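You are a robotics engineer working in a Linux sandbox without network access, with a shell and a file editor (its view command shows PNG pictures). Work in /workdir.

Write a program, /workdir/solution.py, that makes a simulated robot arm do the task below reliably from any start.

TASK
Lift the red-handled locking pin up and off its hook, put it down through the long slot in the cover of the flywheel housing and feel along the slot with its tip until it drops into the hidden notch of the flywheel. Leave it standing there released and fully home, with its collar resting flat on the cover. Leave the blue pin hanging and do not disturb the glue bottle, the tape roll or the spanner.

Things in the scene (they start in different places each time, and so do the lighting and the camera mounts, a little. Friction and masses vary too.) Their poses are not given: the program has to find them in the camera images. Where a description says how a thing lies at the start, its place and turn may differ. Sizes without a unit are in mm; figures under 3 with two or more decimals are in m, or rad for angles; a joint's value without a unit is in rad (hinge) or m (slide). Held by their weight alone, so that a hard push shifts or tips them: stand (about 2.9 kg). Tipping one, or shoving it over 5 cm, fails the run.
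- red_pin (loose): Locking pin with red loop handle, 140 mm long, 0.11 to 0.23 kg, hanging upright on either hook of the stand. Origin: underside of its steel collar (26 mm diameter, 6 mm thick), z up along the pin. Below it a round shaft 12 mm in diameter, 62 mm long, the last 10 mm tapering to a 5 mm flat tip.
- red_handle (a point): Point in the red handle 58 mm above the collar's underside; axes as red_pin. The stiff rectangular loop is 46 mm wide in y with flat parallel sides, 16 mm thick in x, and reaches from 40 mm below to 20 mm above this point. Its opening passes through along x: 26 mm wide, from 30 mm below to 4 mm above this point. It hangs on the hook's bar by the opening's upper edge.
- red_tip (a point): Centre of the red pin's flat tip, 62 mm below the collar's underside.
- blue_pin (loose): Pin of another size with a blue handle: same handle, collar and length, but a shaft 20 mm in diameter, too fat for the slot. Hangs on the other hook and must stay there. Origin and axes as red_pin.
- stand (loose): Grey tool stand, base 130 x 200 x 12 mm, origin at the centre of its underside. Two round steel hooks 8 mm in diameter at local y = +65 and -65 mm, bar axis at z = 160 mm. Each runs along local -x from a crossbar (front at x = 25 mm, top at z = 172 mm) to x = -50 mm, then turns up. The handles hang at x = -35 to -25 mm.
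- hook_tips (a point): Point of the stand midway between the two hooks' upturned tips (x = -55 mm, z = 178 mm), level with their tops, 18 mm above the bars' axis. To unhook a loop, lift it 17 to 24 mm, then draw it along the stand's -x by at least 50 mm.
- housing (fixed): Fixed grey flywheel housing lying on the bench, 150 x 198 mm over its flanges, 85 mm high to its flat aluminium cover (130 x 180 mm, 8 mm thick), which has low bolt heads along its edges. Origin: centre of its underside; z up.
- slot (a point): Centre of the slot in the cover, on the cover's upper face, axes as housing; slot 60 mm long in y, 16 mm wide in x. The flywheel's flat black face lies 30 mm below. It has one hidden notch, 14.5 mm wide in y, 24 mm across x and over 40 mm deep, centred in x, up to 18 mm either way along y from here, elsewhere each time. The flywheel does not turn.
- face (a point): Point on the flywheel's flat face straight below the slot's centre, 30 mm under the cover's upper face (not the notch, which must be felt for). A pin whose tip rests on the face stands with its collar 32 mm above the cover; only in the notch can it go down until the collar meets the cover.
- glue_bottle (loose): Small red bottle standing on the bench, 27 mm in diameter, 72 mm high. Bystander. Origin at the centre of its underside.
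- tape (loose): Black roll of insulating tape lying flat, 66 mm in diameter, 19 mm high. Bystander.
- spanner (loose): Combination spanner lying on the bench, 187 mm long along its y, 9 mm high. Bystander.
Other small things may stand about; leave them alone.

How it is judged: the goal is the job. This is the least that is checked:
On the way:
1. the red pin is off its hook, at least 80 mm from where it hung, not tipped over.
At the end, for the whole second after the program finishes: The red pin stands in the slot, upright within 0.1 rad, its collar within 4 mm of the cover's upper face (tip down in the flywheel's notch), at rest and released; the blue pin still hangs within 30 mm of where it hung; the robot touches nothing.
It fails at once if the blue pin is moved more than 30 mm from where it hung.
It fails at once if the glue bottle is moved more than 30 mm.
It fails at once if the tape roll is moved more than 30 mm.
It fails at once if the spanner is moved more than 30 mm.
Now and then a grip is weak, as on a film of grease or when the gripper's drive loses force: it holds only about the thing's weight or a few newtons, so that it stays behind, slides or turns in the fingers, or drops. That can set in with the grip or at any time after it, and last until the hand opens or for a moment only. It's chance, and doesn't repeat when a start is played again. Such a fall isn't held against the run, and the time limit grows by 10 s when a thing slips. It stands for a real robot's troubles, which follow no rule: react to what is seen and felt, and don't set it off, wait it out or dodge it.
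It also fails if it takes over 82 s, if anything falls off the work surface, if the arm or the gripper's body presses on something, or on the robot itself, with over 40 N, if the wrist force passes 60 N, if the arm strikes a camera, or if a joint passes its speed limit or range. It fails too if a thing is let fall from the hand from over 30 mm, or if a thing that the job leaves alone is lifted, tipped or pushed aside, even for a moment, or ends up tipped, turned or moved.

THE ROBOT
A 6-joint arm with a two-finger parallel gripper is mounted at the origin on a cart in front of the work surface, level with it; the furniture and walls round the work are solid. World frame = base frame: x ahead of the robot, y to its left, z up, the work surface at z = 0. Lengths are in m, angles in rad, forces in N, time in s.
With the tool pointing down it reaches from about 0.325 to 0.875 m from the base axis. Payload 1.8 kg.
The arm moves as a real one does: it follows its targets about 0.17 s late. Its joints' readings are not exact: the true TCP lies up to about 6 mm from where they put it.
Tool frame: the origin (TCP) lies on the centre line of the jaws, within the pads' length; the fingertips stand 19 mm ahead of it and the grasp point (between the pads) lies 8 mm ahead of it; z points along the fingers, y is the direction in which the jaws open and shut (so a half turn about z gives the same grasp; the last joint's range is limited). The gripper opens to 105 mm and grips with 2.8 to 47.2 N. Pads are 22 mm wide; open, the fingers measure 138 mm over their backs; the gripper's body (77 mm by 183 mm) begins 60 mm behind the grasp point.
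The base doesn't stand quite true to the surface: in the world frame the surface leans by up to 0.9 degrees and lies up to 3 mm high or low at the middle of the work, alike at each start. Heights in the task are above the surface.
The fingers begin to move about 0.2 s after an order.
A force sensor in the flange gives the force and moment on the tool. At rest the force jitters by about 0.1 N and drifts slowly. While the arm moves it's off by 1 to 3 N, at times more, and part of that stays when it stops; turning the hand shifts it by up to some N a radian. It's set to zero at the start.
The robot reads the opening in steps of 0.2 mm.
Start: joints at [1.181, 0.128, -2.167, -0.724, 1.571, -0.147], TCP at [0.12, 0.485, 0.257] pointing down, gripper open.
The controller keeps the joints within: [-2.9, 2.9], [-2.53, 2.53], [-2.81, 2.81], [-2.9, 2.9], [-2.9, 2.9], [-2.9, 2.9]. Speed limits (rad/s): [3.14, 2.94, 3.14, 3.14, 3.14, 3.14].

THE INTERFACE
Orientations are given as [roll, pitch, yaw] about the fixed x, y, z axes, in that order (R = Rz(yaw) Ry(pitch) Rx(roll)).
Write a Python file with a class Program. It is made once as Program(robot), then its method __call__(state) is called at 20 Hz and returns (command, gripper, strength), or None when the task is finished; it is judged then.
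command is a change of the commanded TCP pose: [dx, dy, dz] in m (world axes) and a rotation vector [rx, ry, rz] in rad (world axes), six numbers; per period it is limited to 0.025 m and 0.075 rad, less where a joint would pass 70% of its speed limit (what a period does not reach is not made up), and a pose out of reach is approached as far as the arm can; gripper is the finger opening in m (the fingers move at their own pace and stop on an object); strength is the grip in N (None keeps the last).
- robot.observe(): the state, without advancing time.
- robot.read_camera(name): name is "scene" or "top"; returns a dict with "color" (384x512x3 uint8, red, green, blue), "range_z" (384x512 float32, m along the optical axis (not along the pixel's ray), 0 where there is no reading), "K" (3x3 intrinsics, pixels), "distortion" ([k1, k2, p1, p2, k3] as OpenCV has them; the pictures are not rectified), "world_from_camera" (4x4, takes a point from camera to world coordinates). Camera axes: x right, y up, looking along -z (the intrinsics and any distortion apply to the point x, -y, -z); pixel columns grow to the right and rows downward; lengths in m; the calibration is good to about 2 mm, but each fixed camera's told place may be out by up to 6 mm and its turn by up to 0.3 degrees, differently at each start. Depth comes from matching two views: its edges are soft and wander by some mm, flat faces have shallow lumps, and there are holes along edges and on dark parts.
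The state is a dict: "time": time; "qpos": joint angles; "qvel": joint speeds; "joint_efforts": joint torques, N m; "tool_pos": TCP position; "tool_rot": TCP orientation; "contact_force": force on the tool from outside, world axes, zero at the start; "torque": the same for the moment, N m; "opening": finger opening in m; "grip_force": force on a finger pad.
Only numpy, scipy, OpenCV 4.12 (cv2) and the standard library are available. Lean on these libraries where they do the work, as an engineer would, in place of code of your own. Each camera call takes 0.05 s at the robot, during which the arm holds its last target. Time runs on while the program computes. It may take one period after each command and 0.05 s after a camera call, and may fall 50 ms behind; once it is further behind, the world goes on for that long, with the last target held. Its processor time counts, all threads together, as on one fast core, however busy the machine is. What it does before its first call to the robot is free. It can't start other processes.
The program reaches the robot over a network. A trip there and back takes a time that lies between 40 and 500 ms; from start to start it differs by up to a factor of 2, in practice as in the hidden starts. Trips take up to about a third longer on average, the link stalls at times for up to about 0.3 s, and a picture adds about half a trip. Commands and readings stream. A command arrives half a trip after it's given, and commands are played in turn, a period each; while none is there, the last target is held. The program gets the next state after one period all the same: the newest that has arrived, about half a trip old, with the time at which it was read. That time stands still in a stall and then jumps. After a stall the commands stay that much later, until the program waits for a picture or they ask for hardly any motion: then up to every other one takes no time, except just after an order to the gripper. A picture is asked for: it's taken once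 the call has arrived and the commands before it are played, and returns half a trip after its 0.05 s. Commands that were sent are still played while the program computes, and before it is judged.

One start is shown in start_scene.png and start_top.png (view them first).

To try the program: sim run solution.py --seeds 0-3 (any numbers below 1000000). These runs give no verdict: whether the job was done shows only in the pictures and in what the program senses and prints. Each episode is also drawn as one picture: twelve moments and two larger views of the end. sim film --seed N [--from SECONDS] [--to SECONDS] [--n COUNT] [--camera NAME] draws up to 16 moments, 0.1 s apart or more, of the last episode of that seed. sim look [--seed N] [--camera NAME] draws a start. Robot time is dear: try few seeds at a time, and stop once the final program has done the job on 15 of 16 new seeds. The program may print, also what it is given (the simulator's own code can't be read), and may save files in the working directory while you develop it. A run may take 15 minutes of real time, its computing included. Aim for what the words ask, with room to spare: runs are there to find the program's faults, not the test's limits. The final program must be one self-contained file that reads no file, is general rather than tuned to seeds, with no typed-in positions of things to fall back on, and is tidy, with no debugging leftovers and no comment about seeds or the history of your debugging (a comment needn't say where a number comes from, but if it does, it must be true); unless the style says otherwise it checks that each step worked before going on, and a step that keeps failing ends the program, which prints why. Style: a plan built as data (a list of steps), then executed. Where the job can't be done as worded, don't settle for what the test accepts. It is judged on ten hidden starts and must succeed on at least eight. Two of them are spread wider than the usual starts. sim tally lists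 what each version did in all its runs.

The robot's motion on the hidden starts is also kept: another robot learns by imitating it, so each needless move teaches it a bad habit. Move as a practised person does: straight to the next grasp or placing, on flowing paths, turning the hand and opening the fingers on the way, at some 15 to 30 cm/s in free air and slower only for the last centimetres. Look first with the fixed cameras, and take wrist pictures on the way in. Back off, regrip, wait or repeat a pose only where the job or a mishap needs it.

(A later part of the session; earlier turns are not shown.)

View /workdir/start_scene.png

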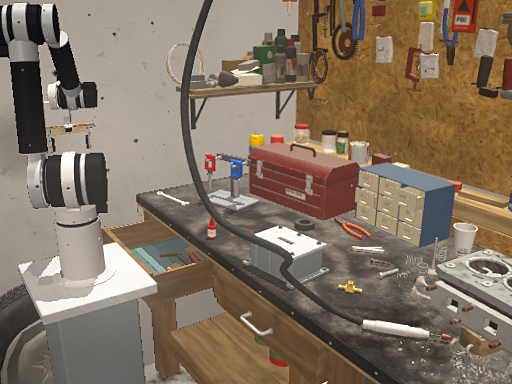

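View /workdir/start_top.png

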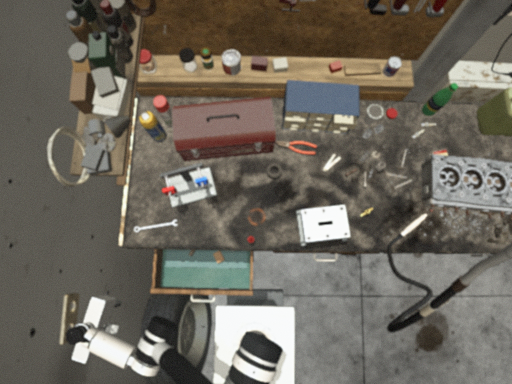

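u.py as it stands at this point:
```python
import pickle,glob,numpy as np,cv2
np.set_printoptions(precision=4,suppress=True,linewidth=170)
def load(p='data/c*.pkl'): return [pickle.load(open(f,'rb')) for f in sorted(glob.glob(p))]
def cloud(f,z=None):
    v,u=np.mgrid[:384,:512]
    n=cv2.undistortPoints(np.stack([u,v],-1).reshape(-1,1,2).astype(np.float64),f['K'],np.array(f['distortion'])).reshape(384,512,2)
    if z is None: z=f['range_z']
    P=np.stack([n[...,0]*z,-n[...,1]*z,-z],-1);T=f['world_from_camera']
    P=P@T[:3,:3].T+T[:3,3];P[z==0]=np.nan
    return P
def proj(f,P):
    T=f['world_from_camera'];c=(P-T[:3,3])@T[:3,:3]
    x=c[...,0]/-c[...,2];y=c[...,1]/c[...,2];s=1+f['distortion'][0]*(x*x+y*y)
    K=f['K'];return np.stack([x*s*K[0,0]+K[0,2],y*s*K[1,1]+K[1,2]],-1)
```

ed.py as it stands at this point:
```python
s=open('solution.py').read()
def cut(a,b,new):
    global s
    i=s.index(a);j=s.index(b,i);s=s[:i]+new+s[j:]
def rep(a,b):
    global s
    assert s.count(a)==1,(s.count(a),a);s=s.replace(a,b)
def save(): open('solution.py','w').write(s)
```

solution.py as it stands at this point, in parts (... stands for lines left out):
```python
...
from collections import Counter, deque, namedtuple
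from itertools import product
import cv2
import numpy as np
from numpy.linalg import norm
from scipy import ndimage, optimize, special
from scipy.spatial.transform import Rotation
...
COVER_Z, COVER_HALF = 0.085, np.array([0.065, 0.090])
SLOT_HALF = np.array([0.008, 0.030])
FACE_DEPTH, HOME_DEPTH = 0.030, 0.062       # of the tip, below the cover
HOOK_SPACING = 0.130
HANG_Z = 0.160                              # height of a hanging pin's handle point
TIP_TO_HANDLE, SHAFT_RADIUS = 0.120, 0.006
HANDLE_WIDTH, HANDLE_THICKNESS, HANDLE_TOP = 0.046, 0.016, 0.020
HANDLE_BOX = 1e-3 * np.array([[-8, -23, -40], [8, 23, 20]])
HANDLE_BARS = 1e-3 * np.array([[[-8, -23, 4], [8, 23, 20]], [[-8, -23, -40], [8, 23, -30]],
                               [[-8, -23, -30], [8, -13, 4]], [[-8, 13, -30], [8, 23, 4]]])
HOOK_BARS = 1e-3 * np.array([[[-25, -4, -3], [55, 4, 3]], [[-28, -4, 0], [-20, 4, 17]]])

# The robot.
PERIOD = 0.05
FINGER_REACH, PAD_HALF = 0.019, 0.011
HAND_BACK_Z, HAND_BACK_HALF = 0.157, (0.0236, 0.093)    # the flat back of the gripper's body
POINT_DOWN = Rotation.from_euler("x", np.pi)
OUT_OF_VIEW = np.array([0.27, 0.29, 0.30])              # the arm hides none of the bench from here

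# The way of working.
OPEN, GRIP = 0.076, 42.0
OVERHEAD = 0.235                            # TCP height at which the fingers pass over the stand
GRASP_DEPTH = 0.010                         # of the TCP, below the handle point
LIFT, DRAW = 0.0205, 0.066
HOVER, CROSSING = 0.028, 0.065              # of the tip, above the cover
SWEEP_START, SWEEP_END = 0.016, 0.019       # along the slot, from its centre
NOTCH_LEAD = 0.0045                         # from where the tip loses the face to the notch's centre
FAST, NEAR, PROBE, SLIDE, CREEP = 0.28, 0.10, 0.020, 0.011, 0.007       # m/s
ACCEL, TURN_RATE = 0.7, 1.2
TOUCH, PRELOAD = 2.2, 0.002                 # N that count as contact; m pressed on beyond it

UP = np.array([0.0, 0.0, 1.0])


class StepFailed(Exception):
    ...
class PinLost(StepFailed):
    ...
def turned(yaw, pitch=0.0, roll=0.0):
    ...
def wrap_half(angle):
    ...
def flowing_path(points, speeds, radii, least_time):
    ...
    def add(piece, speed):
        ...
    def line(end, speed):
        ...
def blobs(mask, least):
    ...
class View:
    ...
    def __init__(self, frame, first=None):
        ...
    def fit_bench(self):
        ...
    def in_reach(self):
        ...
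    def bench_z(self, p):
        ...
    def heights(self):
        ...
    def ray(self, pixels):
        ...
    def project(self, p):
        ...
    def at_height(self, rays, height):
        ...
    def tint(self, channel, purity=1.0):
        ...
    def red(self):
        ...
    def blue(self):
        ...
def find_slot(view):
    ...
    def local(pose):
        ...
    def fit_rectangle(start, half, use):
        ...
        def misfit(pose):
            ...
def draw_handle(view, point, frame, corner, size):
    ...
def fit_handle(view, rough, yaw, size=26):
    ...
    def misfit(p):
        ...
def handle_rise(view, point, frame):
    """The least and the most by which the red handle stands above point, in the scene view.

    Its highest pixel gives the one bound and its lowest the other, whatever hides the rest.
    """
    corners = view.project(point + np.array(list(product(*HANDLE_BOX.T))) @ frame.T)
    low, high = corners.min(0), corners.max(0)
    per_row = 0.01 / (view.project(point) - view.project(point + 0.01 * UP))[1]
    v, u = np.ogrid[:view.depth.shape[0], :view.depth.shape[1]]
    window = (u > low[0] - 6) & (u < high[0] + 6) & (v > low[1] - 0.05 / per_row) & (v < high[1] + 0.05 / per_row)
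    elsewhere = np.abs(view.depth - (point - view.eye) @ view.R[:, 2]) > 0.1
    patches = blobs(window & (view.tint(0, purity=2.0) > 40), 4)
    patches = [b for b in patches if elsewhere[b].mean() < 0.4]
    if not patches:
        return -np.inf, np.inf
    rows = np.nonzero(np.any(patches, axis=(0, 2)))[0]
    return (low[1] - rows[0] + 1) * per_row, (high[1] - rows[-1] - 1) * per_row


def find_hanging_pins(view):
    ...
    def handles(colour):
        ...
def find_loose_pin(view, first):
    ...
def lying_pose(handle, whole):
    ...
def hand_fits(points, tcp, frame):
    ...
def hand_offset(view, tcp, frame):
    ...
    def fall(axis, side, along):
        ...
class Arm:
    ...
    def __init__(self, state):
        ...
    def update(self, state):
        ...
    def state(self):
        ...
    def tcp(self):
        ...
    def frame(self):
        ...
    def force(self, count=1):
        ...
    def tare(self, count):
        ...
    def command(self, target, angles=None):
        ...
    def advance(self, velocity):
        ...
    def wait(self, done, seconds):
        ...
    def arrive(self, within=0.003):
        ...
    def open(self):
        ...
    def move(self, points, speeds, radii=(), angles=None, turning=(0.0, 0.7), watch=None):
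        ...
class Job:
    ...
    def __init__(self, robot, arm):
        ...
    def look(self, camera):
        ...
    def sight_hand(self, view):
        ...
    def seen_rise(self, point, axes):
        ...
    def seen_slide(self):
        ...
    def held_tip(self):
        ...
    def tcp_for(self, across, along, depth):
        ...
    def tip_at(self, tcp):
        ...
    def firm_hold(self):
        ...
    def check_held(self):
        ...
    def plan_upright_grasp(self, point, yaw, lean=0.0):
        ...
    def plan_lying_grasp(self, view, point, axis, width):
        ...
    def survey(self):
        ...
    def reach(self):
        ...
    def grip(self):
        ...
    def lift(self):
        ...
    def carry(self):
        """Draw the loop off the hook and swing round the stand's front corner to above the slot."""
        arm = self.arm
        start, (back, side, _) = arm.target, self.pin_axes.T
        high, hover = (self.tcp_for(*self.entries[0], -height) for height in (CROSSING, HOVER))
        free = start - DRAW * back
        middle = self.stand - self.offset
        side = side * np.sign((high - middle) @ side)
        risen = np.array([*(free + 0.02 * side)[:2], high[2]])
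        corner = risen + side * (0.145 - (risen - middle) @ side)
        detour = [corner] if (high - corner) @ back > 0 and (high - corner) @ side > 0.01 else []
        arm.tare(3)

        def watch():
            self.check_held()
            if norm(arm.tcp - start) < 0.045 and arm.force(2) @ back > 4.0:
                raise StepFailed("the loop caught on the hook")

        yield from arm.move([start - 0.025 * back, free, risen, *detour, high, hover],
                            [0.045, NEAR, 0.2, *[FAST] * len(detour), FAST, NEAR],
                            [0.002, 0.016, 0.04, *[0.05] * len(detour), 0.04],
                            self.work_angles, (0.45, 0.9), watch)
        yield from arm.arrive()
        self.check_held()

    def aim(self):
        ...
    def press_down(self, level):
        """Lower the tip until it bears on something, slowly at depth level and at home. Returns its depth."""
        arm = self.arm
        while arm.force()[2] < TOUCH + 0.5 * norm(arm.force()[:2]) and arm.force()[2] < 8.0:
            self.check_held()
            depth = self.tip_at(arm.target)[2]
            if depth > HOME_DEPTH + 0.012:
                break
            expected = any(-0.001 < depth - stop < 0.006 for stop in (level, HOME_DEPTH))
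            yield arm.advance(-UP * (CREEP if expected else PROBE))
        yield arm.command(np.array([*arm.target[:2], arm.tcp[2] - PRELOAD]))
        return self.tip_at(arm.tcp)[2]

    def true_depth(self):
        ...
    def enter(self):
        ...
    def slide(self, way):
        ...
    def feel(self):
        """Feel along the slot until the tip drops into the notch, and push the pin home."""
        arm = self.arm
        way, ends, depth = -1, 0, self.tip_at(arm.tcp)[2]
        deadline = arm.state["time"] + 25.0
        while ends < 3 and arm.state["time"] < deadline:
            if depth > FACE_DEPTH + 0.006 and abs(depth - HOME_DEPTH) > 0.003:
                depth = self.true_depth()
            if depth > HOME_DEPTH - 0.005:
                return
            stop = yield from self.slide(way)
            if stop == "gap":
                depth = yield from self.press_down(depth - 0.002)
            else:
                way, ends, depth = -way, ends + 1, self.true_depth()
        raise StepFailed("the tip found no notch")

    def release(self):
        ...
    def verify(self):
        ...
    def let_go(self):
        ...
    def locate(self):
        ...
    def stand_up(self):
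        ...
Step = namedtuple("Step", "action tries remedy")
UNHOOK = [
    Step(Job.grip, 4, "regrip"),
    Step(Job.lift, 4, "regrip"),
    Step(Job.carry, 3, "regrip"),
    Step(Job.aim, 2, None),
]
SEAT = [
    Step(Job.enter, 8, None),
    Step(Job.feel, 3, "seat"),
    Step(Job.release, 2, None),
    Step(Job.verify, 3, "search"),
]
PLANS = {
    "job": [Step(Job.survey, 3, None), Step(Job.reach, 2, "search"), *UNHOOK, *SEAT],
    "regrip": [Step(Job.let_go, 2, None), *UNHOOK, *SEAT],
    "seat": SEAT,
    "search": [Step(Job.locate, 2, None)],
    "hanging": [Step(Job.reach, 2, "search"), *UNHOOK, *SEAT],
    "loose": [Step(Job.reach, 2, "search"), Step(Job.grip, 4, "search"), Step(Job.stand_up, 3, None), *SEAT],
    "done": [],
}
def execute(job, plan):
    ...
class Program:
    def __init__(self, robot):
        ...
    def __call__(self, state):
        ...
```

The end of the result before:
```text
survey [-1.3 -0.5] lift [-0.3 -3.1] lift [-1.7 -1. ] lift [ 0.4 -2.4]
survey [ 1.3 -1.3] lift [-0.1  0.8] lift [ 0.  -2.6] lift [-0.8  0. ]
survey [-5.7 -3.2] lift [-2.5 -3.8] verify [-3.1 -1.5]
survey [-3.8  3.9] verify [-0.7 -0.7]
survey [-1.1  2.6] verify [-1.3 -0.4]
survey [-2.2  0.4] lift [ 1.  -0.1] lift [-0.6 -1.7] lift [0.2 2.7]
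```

```bash
cd /workdir; cat solution.py wrap.txt > dev.py; sim run dev.py --seeds 2,3,6,7,8,9,10,11 | grep -v drawn
```

```text
seed 2: ran (22.7 s, 0.17 s of it while the program computed)
  peaks (forces smoothed over 0.04 s; joint_speed as a share of its limit): {'wrist_N': 29.69, 'joint_speed': 0.23}
  printed:
    Step 'verify' failed: the handle is not seen at its seated height.
    The pin is home.
    survey@0.0 (off [ 6.2 -0.7  6.3]) (rise [ 1.3 -1.3]) reach@0.7 grip@4.3 (off [ 4.4 -0.4  7.4]) lift@4.9 (rise [1.  1.9]) carry@5.9 aim@8.9 (off [3.  0.2 6.7]) enter@9.2 (touch [ 0.3 16.6 31.3]) feel@12.4 (gap [ 0.7 12.5 32.6]) (touch [ 0.4  8.7 63. ]) release@15.9 verify@17.4 (rise [50.2  0.6]) locate@17.8
    log 1799217316075041947 slot [ 549.2 -161.6   90.9] -0.33 pin [590.5  64.3 164.9] 0.00 held [ 1.3 -0.   6.9] maxF [17.5  5.3 25.9] mingrip 42.0
seed 3: ran (21.02 s, 0.11 s of it while the program computed)
  peaks (forces smoothed over 0.04 s; joint_speed as a share of its limit): {'wrist_N': 24.53, 'joint_speed': 0.24}
  printed:
    The pin is home.
    survey@0.0 (off [ 1.3 -5.5  2.2]) (rise [-1.  -0.2]) reach@0.7 grip@4.4 (off [ 0.4 -5.9  3. ]) lift@5.0 (rise [ 1.8 -0.9]) carry@6.0 aim@10.0 (off [ 0.  -4.4  5. ]) enter@10.4 (touch [ 0.7 16.  30.1]) feel@13.4 (gap [-0.9  4.8 30.2]) (touch [ 0.9  1.4 61.9]) release@17.8 verify@19.3 (rise [-0.5  0.2])
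    log 1799217313894971608 slot [ 565.5 -210.2   88.8] 0.05 pin [478.2 167.2 159.4] -0.13 held [ 0.4 -0.   7.8] maxF [12.6  5.1 22.7] mingrip 42.0
seed 6: ran (18.96 s, 0.09 s of it while the program computed)
  peaks (forces smoothed over 0.04 s; joint_speed as a share of its limit): {'wrist_N': 23.71, 'joint_speed': 0.2}
  printed:
    The pin is home.
    survey@0.0 (off [-0.7 -1.9 -1.6]) (rise [-2.2  0.5]) reach@0.5 grip@3.8 (off [ 1.3 -2.3  0.8]) lift@4.4 (rise [2.5 1.4]) carry@5.2 aim@9.0 (off [ 0.6 -2.5  1.1]) enter@9.3 (touch [ 0.6 15.9 30. ]) feel@12.1 (gap [-0.7 11.  31.4]) (touch [ 1.9  7.  61.7]) release@16.0 verify@17.3 (rise [2.3 3.3])
    log 1799217312508892151 slot [ 495.8 -152.3   82.8] -0.10 pin [556.4 267.5 154.3] 0.06 held [-2.4 -0.   6.5] maxF [15.   6.2 19.9] mingrip 41.9
seed 7: ran (18.13 s, 0.15 s of it while the program computed)
  peaks (forces smoothed over 0.04 s; joint_speed as a share of its limit): {'wrist_N': 27.52, 'joint_speed': 0.19}
  printed:
    The pin is home.
    survey@0.0 (off [ 0.5 -2.8  1.6]) (rise [-1.9 -4. ]) reach@0.6 grip@3.8 (off [ 0.4 -1.5  5.5]) lift@4.4 (rise [ 1.4 -0.7]) carry@5.3 aim@9.4 (off [0.  0.2 3.9]) enter@9.7 (touch [ 0.6 15.8 61.4]) feel@15.1 release@15.1 verify@16.5 (rise [-3.3  0.2])
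    log 1799217313921091396 slot [ 514.5 -264.3   88.1] -0.22 pin [624.9 300.  161.2] 0.17 held [-0.5 -0.   4.9] maxF [15.6  2.8 24.1] mingrip 42.0
seed 8: ran (20.98 s, 0.12 s of it while the program computed)
  peaks (forces smoothed over 0.04 s; joint_speed as a share of its limit): {'wrist_N': 26.84, 'joint_speed': 0.23}
  printed:
    The pin is home.
    survey@0.0 (off [ 1.6 -2.9  3.5]) (rise [-3.8 -1. ]) reach@0.6 grip@3.7 (off [ 1.2 -2.8  2.1]) lift@4.3 (rise [2.2 5.1]) carry@5.2 aim@8.9 (off [-1.3 -3.4  2.5]) enter@9.2 (touch [ 0.7 16.3 28.2]) feel@12.1 (gap [ 0.   7.1 27.9]) (touch [ 0.8  3.2 28.6]) (gap [ 0.4  1.  31.1]) (touch [ 0.9 -2.5 59.9]) release@17.9 verify@19.3 (rise [2.1 4.7])
    log 1799217338767231326 slot [ 518.4 -110.6   85.6] 0.23 pin [447.2 297.4 157.2] 0.23 held [-0.4 -0.  10.1] maxF [14.9  6.6 23.6] mingrip 42.0
seed 9: ran (18.02 s, 0.12 s of it while the program computed)
  peaks (forces smoothed over 0.04 s; joint_speed as a share of its limit): {'wrist_N': 31.6, 'joint_speed': 0.2}
  printed:
    The pin is home.
    survey@0.0 (off [9.4 2.2 0.4]) (rise [-1.4 -5.6]) reach@0.7 grip@4.2 (off [8.  0.5 0.5]) lift@4.9 (rise [2.2 1.6]) carry@5.9 aim@9.6 (off [4.7 1.9 2.6]) enter@10.0 (touch [ 0.3 15.9 60.1]) feel@14.9 release@14.9 verify@16.3 (rise [-1.4  0.4])
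    log 1799217335109795675 slot [ 511.1 -354.8   85.8] 0.22 pin [598.7  84.7 158. ] 0.30 held [1.3 0.  8.4] maxF [17.6 13.5 25.2] mingrip 42.0
seed 10: ran (21.05 s, 0.1 s of it while the program computed)
  peaks (forces smoothed over 0.04 s; joint_speed as a share of its limit): {'wrist_N': 14.83, 'joint_speed': 0.19}
  printed:
    The pin is home.
    survey@0.0 (off [ 2.4 -0.2  2.3]) (rise [1.2 0.2]) reach@0.5 grip@4.0 (off [ 0.1 -0.6  3.1]) lift@4.6 (rise [0.  2.6]) carry@5.4 aim@9.2 (off [-1.2  0.8 -0.1]) enter@9.5 (touch [ 0.5 16.3 31.1]) feel@12.5 (gap [-1.2 -9.5 32. ]) (touch [  0.5 -13.5  62.9]) release@18.0 verify@19.4 (rise [-3.1  1.3])
    log 1799217336544918399 slot [ 500.8 -345.6   84.3] -0.29 pin [610.6 134.  158.6] 0.56 held [ 1.6 -0.   7.9] maxF [ 2.4  3.8 15.9] mingrip 42.0
seed 11: ran (18.1 s, 0.12 s of it while the program computed)
  peaks (forces smoothed over 0.04 s; joint_speed as a share of its limit): {'wrist_N': 24.4, 'joint_speed': 0.26}
  printed:
    The pin is home.
    survey@0.0 (off [-5.6 -1.9 -0.5]) (rise [2.1 2.7]) reach@0.5 grip@5.0 (off [-6.1 -2.4 -1.2]) lift@5.6 (rise [-66.   -1.4]) carry@6.4 aim@9.8 (off [-6.8 -1.8 -1.3]) enter@10.1 (touch [ 0.6 16.8 62.3]) feel@15.3 release@15.3 verify@16.5 (rise [-1.8 -0.4])
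    log 1799217337754523742 slot [ 496.5 -127.9   81.1] -0.38 pin [480.9  67.3 154.7] -0.54 held [0.  0.  9.6] maxF [14.8  1.1 21.6] mingrip 42.0
8 run
```

```bash
cd /workdir; cat > l2.py <<'E'
from u import *
import sys
np.set_printoptions(precision=1,suppress=True,linewidth=170)
R=load('data/g*.pkl')[-8:]
for log,pics in R:
  p0=[l for l in log if l[0]=='lift'][0][2]['tool_pos'];C=np.array([l[2]['tool_pos'] for l in log if l[0]=='carry'])-p0;F=np.array([l[3][2] for l in log if l[0]=='carry'])
  d=np.hypot(C[:,0],C[:,1]);print('lift at draw 0,10..60',np.array([C[np.argmax(d>=x),2] for x in np.arange(0,.061,.01)])*1e3,'F',abs(F[d<.045]).max(0),abs(F).max(0))
for log,pics in R[4:6]:
  i=[l[0] for l in log].index('release');print()
  for l in log[i-20:i+14:2]: print(l[0],'%.2f'%l[2]['time'],l[3][0]*1e3,l[3][1]*1e3,l[3][2],'%.1f'%(l[2]['opening']*1e3))
E
python3 l2.py; sim film --seed 8 --from 3 --to 10 --n 12
```

```text
lift at draw 0,10..60 [18.9 20.6 20.3 19.8 20.2 21.2 26.9] F [0.9 1.1 1. ] [1.1 1.5 1.7]
lift at draw 0,10..60 [19.3 20.1 20.2 19.8 20.  20.9 27.1] F [0.9 0.5 1.2] [1.8 1.5 2.2]
lift at draw 0,10..60 [19.2 21.1 20.7 19.9 20.2 21.1 25.1] F [1.1 1.4 1.6] [1.3 2.  1.8]
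lift at draw 0,10..60 [18.8 20.7 20.6 19.9 20.2 21.  25.2] F [1.8 0.9 1.2] [1.8 1.3 1.8]
lift at draw 0,10..60 [17.8 20.5 20.2 19.6 20.  20.6 29.6] F [1.2 0.7 1.4] [1.4 1.3 2. ]
lift at draw 0,10..60 [18.5 20.4 20.3 19.7 20.  20.7 24.7] F [0.9 0.9 0.5] [2.6 2.6 1.9]
lift at draw 0,10..60 [19.  20.2 20.3 20.  20.2 20.6 28.4] F [1.4 1.  1.5] [1.4 1.8 2.1]
lift at draw 0,10..60 [19.1 20.4 20.6 20.  20.3 20.8 28.8] F [0.9 0.6 1.3] [1.6 1.8 2.9]

enter 13.92 [-0.  16.  50.3] [ 0.2 16.4 41.8] [-3.9 -0.9  0.7] 45.8
enter 14.03 [-0.  16.  52.3] [ 0.2 16.4 44. ] [-4.6 -0.   1.1] 45.8
enter 14.12 [-0.  16.  54.3] [ 0.2 16.4 45.8] [-4.7  0.2  0.9] 45.8
enter 14.22 [-0.  16.  56.3] [ 0.2 16.4 47.9] [-4.7  0.1  0.9] 45.8
enter 14.32 [-0.  16.  58.3] [ 0.1 16.4 49.7] [-4.9  0.2  0.9] 45.8
enter 14.42 [-0.  16.  60.3] [ 0.1 16.4 51.8] [-5.  -0.1  0.6] 45.8
enter 14.52 [-0.  16.  61.7] [ 0.1 16.4 53.8] [-5.5 -0.2  0.6] 45.8
enter 14.61 [-0.  16.  62.4] [ 0.1 16.4 55.6] [-5.5 -0.4  1. ] 45.8
enter 14.72 [-0.  16.  63.1] [ 0.1 16.4 57.8] [-6.2 -0.4  1.5] 45.8
enter 14.82 [-0.  16.  63.8] [ 0.  16.5 59.8] [-6.2 -0.1  1.7] 45.8
release 14.93 [-0.  16.  61.1] [ 0.3 15.9 60.1] [-13.4   6.5  15.1] 45.8
release 15.02 [-0.  16.  61.1] [ 0.5 15.8 60.1] [-16.6  11.4  20.7] 45.8
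release 15.12 [-0.  16.  61.1] [ 0.6 15.7 60.1] [-16.7  12.9  24.5] 45.8
release 15.22 [-0.  16.  61.1] [ 0.6 15.8 60.1] [-16.5  12.9  25.2] 45.8
release 15.31 [-0.  16.  61.1] [ 0.6 15.7 60.1] [-16.2  12.9  25.1] 45.8
release 15.42 [-0.  16.  60.2] [ 1.2 16.  60.2] [ 0.1 -0.8  2.5] 52.3
release 15.51 [-0.  16.  53.8] [ 1.1 16.1 60.4] [-0.3 -0.   1. ] 67.9

feel 17.02 [ -0.  -13.4  59.1] [  0.2 -13.3  50.2] [0.2 0.1 0.3] 45.8
feel 17.12 [ -0.  -13.4  61.1] [  0.  -13.3  52.3] [ 0.1 -0.1 -0.1] 45.8
feel 17.22 [ -0.  -13.4  61.8] [  0.  -13.2  54.4] [0.1 0.1 0.1] 45.8
feel 17.32 [ -0.  -13.4  62.5] [ -0.  -13.2  56.4] [-0.   0.1  0.3] 45.8
feel 17.42 [ -0.  -13.4  63.2] [ -0.1 -13.2  58.4] [ 0.3 -0.3  0.5] 45.8
feel 17.52 [ -0.  -13.4  63.9] [ -0.2 -13.2  60.2] [ 0.3  0.3 -0.3] 45.8
feel 17.62 [ -0.  -13.4  64.6] [ -0.1 -13.2  61.1] [ 0.2 -0.3 -0.5] 45.8
feel 17.72 [ -0.  -13.4  65.3] [ -0.  -13.2  61.6] [-0.  -0.  -0.2] 45.8
feel 17.82 [ -0.  -13.4  66. ] [ -0.  -13.2  62.2] [ 0.3 -0.1 -0.1] 45.8
feel 17.92 [ -0.  -13.4  66.7] [  0.1 -13.3  62.8] [ 0.3 -0.3  1.6] 45.8
release 18.02 [ -0.  -13.4  63.9] [  0.5 -13.5  62.9] [-0.8  0.1  5.7] 45.8
release 18.12 [ -0.  -13.4  63.9] [  1.  -13.7  62.9] [-1.3  0.6  9.2] 45.8
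release 18.22 [ -0.  -13.4  63.9] [  1.3 -13.9  62.9] [-1.2  0.9 11.8] 45.8
release 18.32 [ -0.  -13.4  63.9] [  1.3 -13.9  62.9] [-1.8  0.4 11.8] 45.8
release 18.42 [ -0.  -13.4  63.9] [  1.3 -13.9  62.9] [-1.6  0.8 11.9] 45.8
release 18.52 [ -0.  -13.4  63. ] [  1.1 -13.8  63.2] [ 0.6 -0.5  1.9] 53.5
release 18.62 [ -0.1 -13.3  56.6] [  0.7 -13.6  63.8] [-0.2 -0.3  0.5] 69.3
picture: /workdir/pics/part_0_8.png
```

View /workdir/pics/part_0_8.png

View /workdir/pics/film_17_4.png

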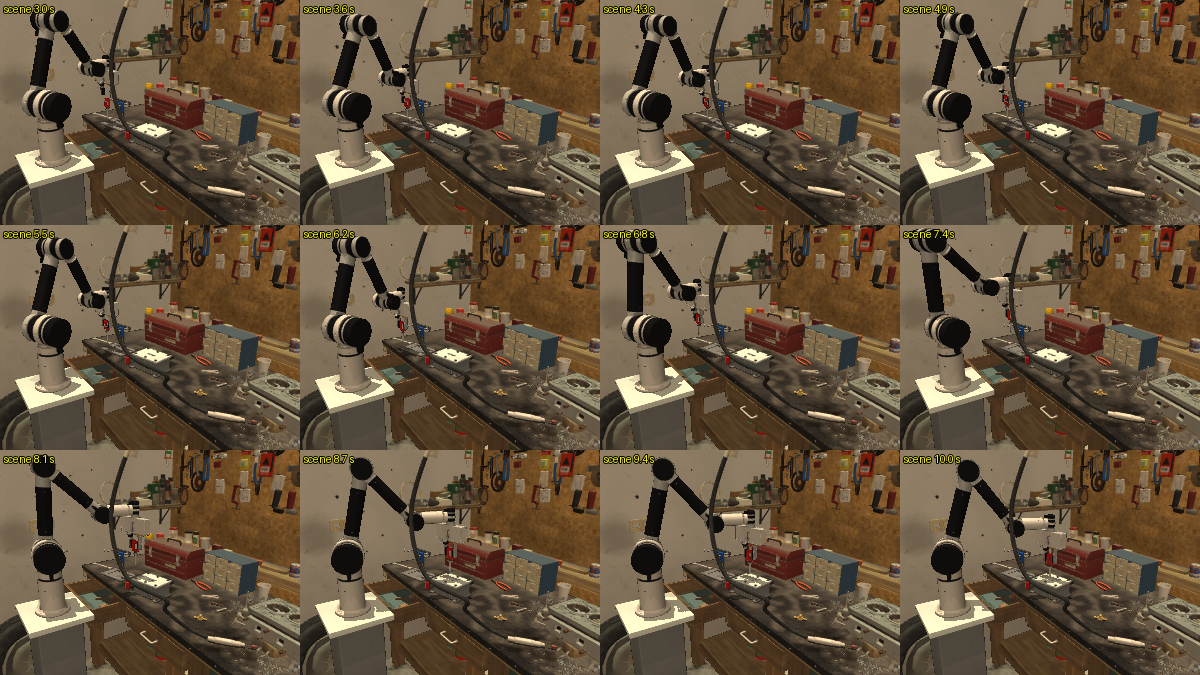

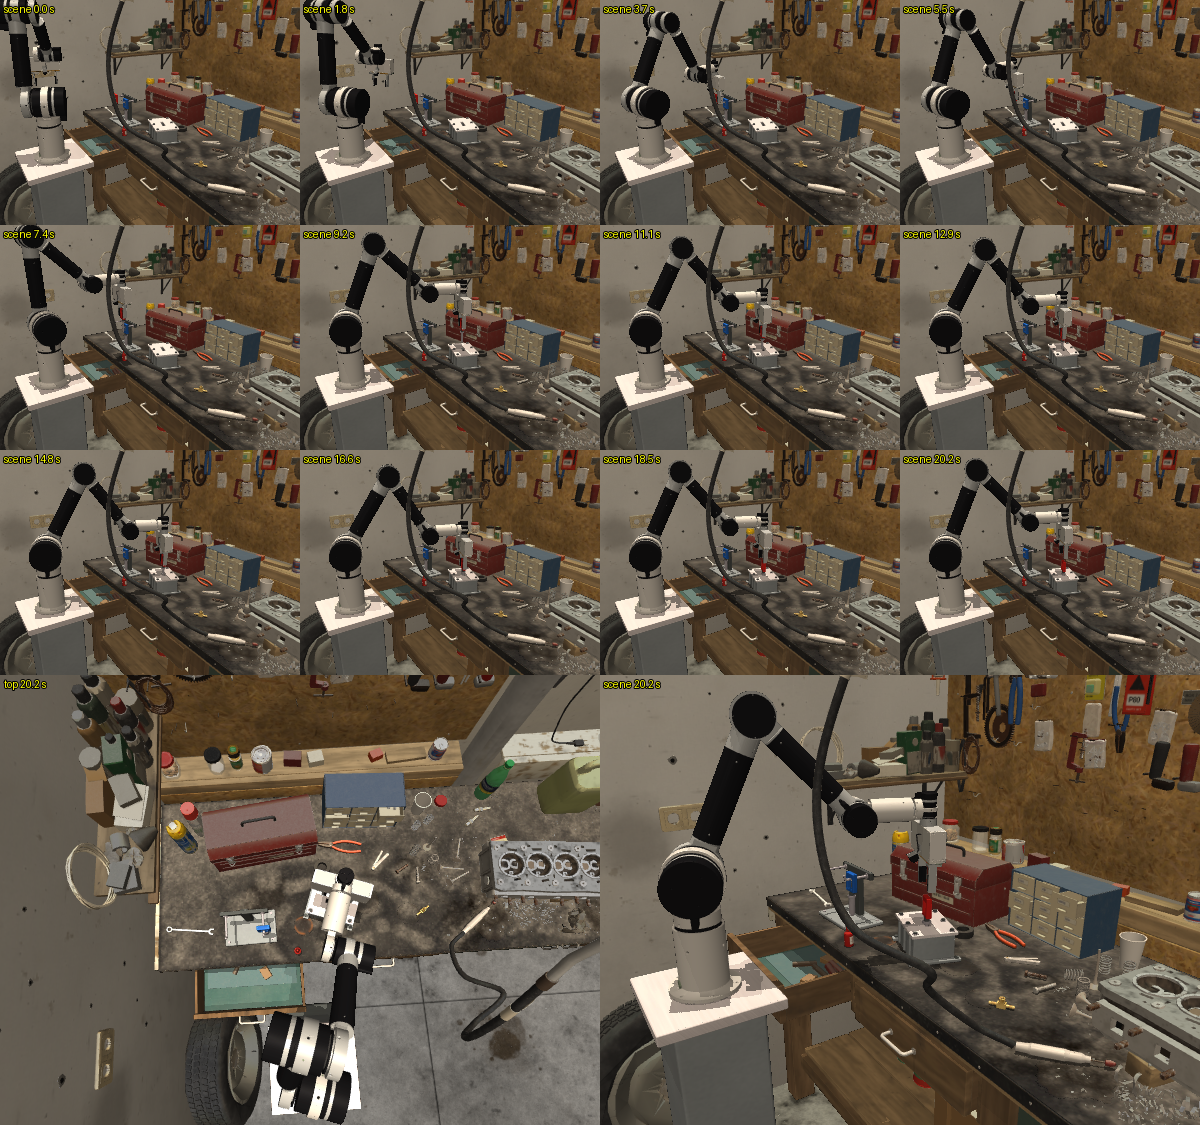

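```bash
cd /workdir; cat > e2.py <<'E'
from ed import *
cut("    patches = blobs(window &","    return (low[1]",'''    redness = view.tint(0, purity=2.0)
    patches = [b for b in blobs(window & (redness > 40), 4) if elsewhere[b].mean() < 0.4]
    rows = np.array([])
    for patch in sorted(patches, key=lambda b: -redness[b].sum()):
        joined = np.union1d(rows, np.nonzero(patch)[0])
        if np.ptp(joined) < high[1] - low[1] + 2:
            rows = joined
    if not rows.size:
        return -np.inf, np.inf
''')
rep("corner = risen + side * (0.145 - (risen - middle) @ side)\n","corner = risen + side * (0.125 - (risen - middle) @ side)\n        corner[:2] *= max(1.0, INNER_REACH / norm(corner[:2]))\n")
rep("FINGER_REACH, PAD_HALF","INNER_REACH = 0.34\nFINGER_REACH, PAD_HALF")
rep("-0.001 < depth - stop < 0.006","-0.004 < depth - stop < 0.005")
rep("            yield arm.advance(-UP * (CREEP if expected else PROBE))\n","""            rub = arm.force(2) * [1, 1, 0]
            give = GIVE * rub / norm(rub) if norm(rub) > TOUCH else 0
            yield arm.advance(give - UP * (CREEP if expected else PROBE))
""")
rep("CREEP = 0.28, 0.10, 0.020, 0.011, 0.007       # m/s","CREEP, GIVE = 0.28, 0.10, 0.020, 0.011, 0.007, 0.002       # m/s")
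rep("self.press_down(depth - 0.002)","self.press_down(depth - 0.001)")
save()
E
python3 e2.py
cat > mk.py <<'E'
import sys
name,tag,delay,dur,opening=sys.argv[1:6]
open(name,'w').write(open('solution.py').read()+open('wrap.txt').read()+f'''
F={{'on':None,'over':False}}
def fault(o,st):
    if F['on'] is None and G['tag']=='{tag}' and st['time']>=G['t0']+{delay}: F['on']=st['time'];_note('FAULT')
    if F['on'] is None or F['over']: return o
    if o[1]>.06 or st['time']>F['on']+{dur}: F['over']=True;return o
    return o[0],{opening},2.8
_Q=Program
class Program(_Q):
    def __call__(s,st):
        if F['on'] and not F['over']: st=dict(st,grip_force=42.)
        return super().__call__(st)
_ob=_Rob.observe
_Rob.observe=lambda s: dict(_ob(s),grip_force=42.) if F['on'] and not F['over'] else _ob(s)
''')
E
python3 mk.py f_weak.py lift 0 99 .03; python3 mk.py f_stay.py lift 0 99 .048; python3 mk.py f_drop.py carry 1.6 .35 .05; python3 mk.py f_slot.py enter 0.1 .35 .048
for p in "f_weak.py --seeds 4" "f_stay.py --seeds 5" "f_drop.py --seeds 1,3,10" "f_slot.py --seeds 8"; do echo == $p; sim run $p; done
```

```text
== f_weak.py --seeds 4
seed 4: ran (20.06 s, 0.12 s of it while the program computed)
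  peaks (forces smoothed over 0.04 s; joint_speed as a share of its limit): {'wrist_N': 5.75, 'joint_speed': 0.22}
  printed:
    The pin is home.
    survey@0.0 (off [-0.8  1.8 -3.3]) (rise [-3.9  3.8]) reach@0.6 grip@3.8 (off [-2.   0.1 -4. ]) lift@4.3 FAULT (rise [-0.9 47. ]) carry@5.2 aim@9.2 (off [-5.4 -0.4 -3.7]) enter@9.4 (touch [ 0.8 16.6 29.5]) feel@12.5 (gap [-1.   0.5 33.1]) (touch [ 0.6 -2.9 63.3]) release@17.0 verify@18.4 (rise [0.3 0.4])
    log 1799218590889746569 slot [ 581.1 -115.4   78. ] -0.34 pin [488.2 276.2 150.4] 0.03 held [1.  0.  9.6] maxF [1.8 2.4 7.3] mingrip 42.0
seed 4 drawn, picture: /workdir/pics/film_26_4.png
1 run
== f_stay.py --seeds 5
seed 5: ran (23.29 s, 0.12 s of it while the program computed)
  peaks (forces smoothed over 0.04 s; joint_speed as a share of its limit): {'wrist_N': 15.6, 'joint_speed': 0.22}
  printed:
    Step 'lift' failed: the pin did not come up firmly with the hand.
    The pin is home.
    survey@0.0 (off [ 2.3  0.9 -5.3]) (rise [-1.8  1.9]) reach@0.5 grip@3.6 (off [ 1.7 -0.9 -5.2]) lift@4.2 FAULT (rise [-55.4 -15.3]) let_go@5.0 grip@6.6 (off [ 1.9 -0.7 -6.1]) lift@7.2 (rise [-56.6   1.5]) carry@8.0 aim@11.8 (off [-1.  -1.2 -4.5]) enter@12.1 (touch [ 0.6 16.6 29.2]) feel@15.1 (gap [-2.4  2.6 31.9]) (touch [-0.1 -0.6 60.8]) release@20.3 verify@21.6 (rise [-1.5 -0.5])
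    log 1799218631426158276 slot [ 487.2 -137.1   76.9] -0.18 pin [501.5 262.5 148.9] 0.07 held [-0.5 -0.   9.4] maxF [ 5.7  4.6 16.7] mingrip 41.7
seed 5 drawn, picture: /workdir/pics/film_27_5.png
1 run
== f_drop.py --seeds 1,3,10
seed 1: ran (13.37 s, 0.12 s of it while the program computed)
  peaks (forces smoothed over 0.04 s; joint_speed as a share of its limit): {'wrist_N': 2.72, 'joint_speed': 0.31}
  printed:
    Step 'carry' failed: the pin left the fingers.
    Step 'locate' failed: there is no room for the hand at the fallen pin.
    Giving up at step 'locate': there is no room for the hand at the fallen pin.
    survey@0.0 (off [-2.2  5.1 -0.4]) (rise [-5.7 -3.2]) reach@0.7 grip@3.8 (off [-2.2  5.2 -0.6]) lift@4.4 (rise [3.8 2.4]) carry@5.5 FAULT locate@7.9 locate@11.1
    log 1799218656366995763 slot [569.  -58.7  80.3] 0.36 pin [577.6  77.2   2.4] 0.30 held [-0.6 -0.   9. ] maxF [0. 0. 0.] mingrip 0.0
seed 3: ran (13.77 s)
  peaks (forces smoothed over 0.04 s; joint_speed as a share of its limit): {'wrist_N': 2.46, 'joint_speed': 0.27}
  printed:
    Step 'carry' failed: the pin left the fingers.
    Step 'locate' failed: there is no room for the hand at the fallen pin.
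    Giving up at step 'locate': there is no room for the hand at the fallen pin.
    survey@0.0 (off [ 1.3 -5.5  2.2]) (rise [-1.6 -0.9]) reach@0.6 grip@4.3 (off [ 0.6 -5.9  2.6]) lift@4.9 (rise [ 2.5 -0.3]) carry@5.9 FAULT locate@8.3 locate@11.5
    log 1799218655767022837 slot [ 565.5 -210.2   88.8] 0.05 pin [ 400.2 -100.6   24.2] -0.13 held [ 0.2 -0.   8.2] maxF [0. 0. 0.] mingrip 0.0
seed 10: stopped at 36.03 s: the arm or the gripper's body pressed on something with over 40 N (arm forearm on flex_sheath_c0) (36.03 s, 0.16 s of it while the program computed)
  peaks (forces smoothed over 0.04 s; joint_speed as a share of its limit): {'wrist_N': 19.2, 'joint_speed': 0.5}
  printed:
    Step 'carry' failed: the pin left the fingers.
    Step 'verify' failed: the handle is not seen at its seated height.
seed 1 drawn, picture: /workdir/pics/film_30_1.png
seed 3 drawn, picture: /workdir/pics/film_30_3.png
seed 10 drawn, picture: /workdir/pics/film_30_10.png
3 run
== f_slot.py --seeds 8
seed 8: ran (57.33 s, 0.17 s of it while the program computed)
  peaks (forces smoothed over 0.04 s; joint_speed as a share of its limit): {'wrist_N': 30.09, 'joint_speed': 0.23}
  printed:
    Step 'feel' failed: the tip found no notch.
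    Step 'feel' failed: the tip found no notch.
    Step 'enter' failed: the tip landed on the cover.
    Giving up at step 'feel': the tip found no notch.
    survey@0.0 (off [ 1.6 -2.9  3.5]) (rise [-3.8 -1. ]) reach@0.6 grip@3.7 (off [ 1.2 -2.8  2.1]) lift@4.3 (rise [2.1 4.9]) carry@5.2 aim@8.9 (off [-1.3 -3.4  2.5]) enter@9.2 FAULT (touch [ 0.4 15.  -4. ]) (rise [-28.9 -26.8]) feel@10.5 (gap [-1.1 -1.9 22.1]) (touch [ 1.4 -5.9 53.5]) (rise [-2.1  0.6]) (blocked [  2.8 -10.6  53.5]) (rise [-1.5 -1.6]) (rise [-1.8 -1.8]) (gap [ 0.5 -9.5 50.2]) (touch [ 1.8 -5.2 53.3]) (rise [-2.5  0.1]) (blocked [ 2.  -3.4 53.1]) (rise [-3.2 -0.8]) (rise [-3.5 -1.1]) (blocked [ 1.2 -9.6 53. ]) (rise [-1.9 -2. ]) enter@23.6 (touch [ 7.1 16.  22.9]) (rise [-4.1 -2.3]) feel@27.5 (gap [ 5.9  3.4 22.1]) (touch [ 7.6 -1.6 52.9]) (rise [-5.1  0.2]) (blocked [ 8.  -8.6 53.1]) (rise [-3.7 -0.9]) (rise [-4.1 -1.1]) (gap [ 5.5 -7.2 48.8]) (touch [ 7.  -2.9 52.8]) (rise [-4.9 -2.6]) (blocked [ 7.1 -1.1 52.5]) (rise [-5.6 -0.2]) (rise [-5.8 -0.5]) (blocked [ 5.8 -7.5 52.4]) (rise [-4.1 -1.2]) enter@39.5 (touch [-4.6 15.4 -6.9]) (rise [-5.7 -3.5]) enter@41.9 (touch [13.3 16.1 23.6]) (rise [-4.8 -3.3]) feel@45.1 (gap [11.9  0.  23.5]) (touch [12.  -3.5 49.5]) (rise [-6.  -3.8]) (blocked [10.4 -8.7 52.6]) (rise [-4.7 -1.9]) (rise [-4.9 -2. ]) (gap [ 9.4 -9.5 51.7]) (touch [11.4 -4.4 50.8]) (rise [-4.3 -2.2]) (blocked [10.6 -1.8 51.7]) (rise [-3.7 -1.7]) (rise [-4.  -2.1]) (blocked [11.4 -8.3 52.2]) (rise [-5.4 -2.8])
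    log 1799218771406377269 slot [ 518.4 -110.6   85.6] 0.23 pin [447.2 297.4 157.2] 0.23 held [ -0.4  -0.  -16.7] maxF [13.5 19.6 29.1] mingrip 0.0
seed 8 drawn, picture: /workdir/pics/film_31_8.png
1 run
```

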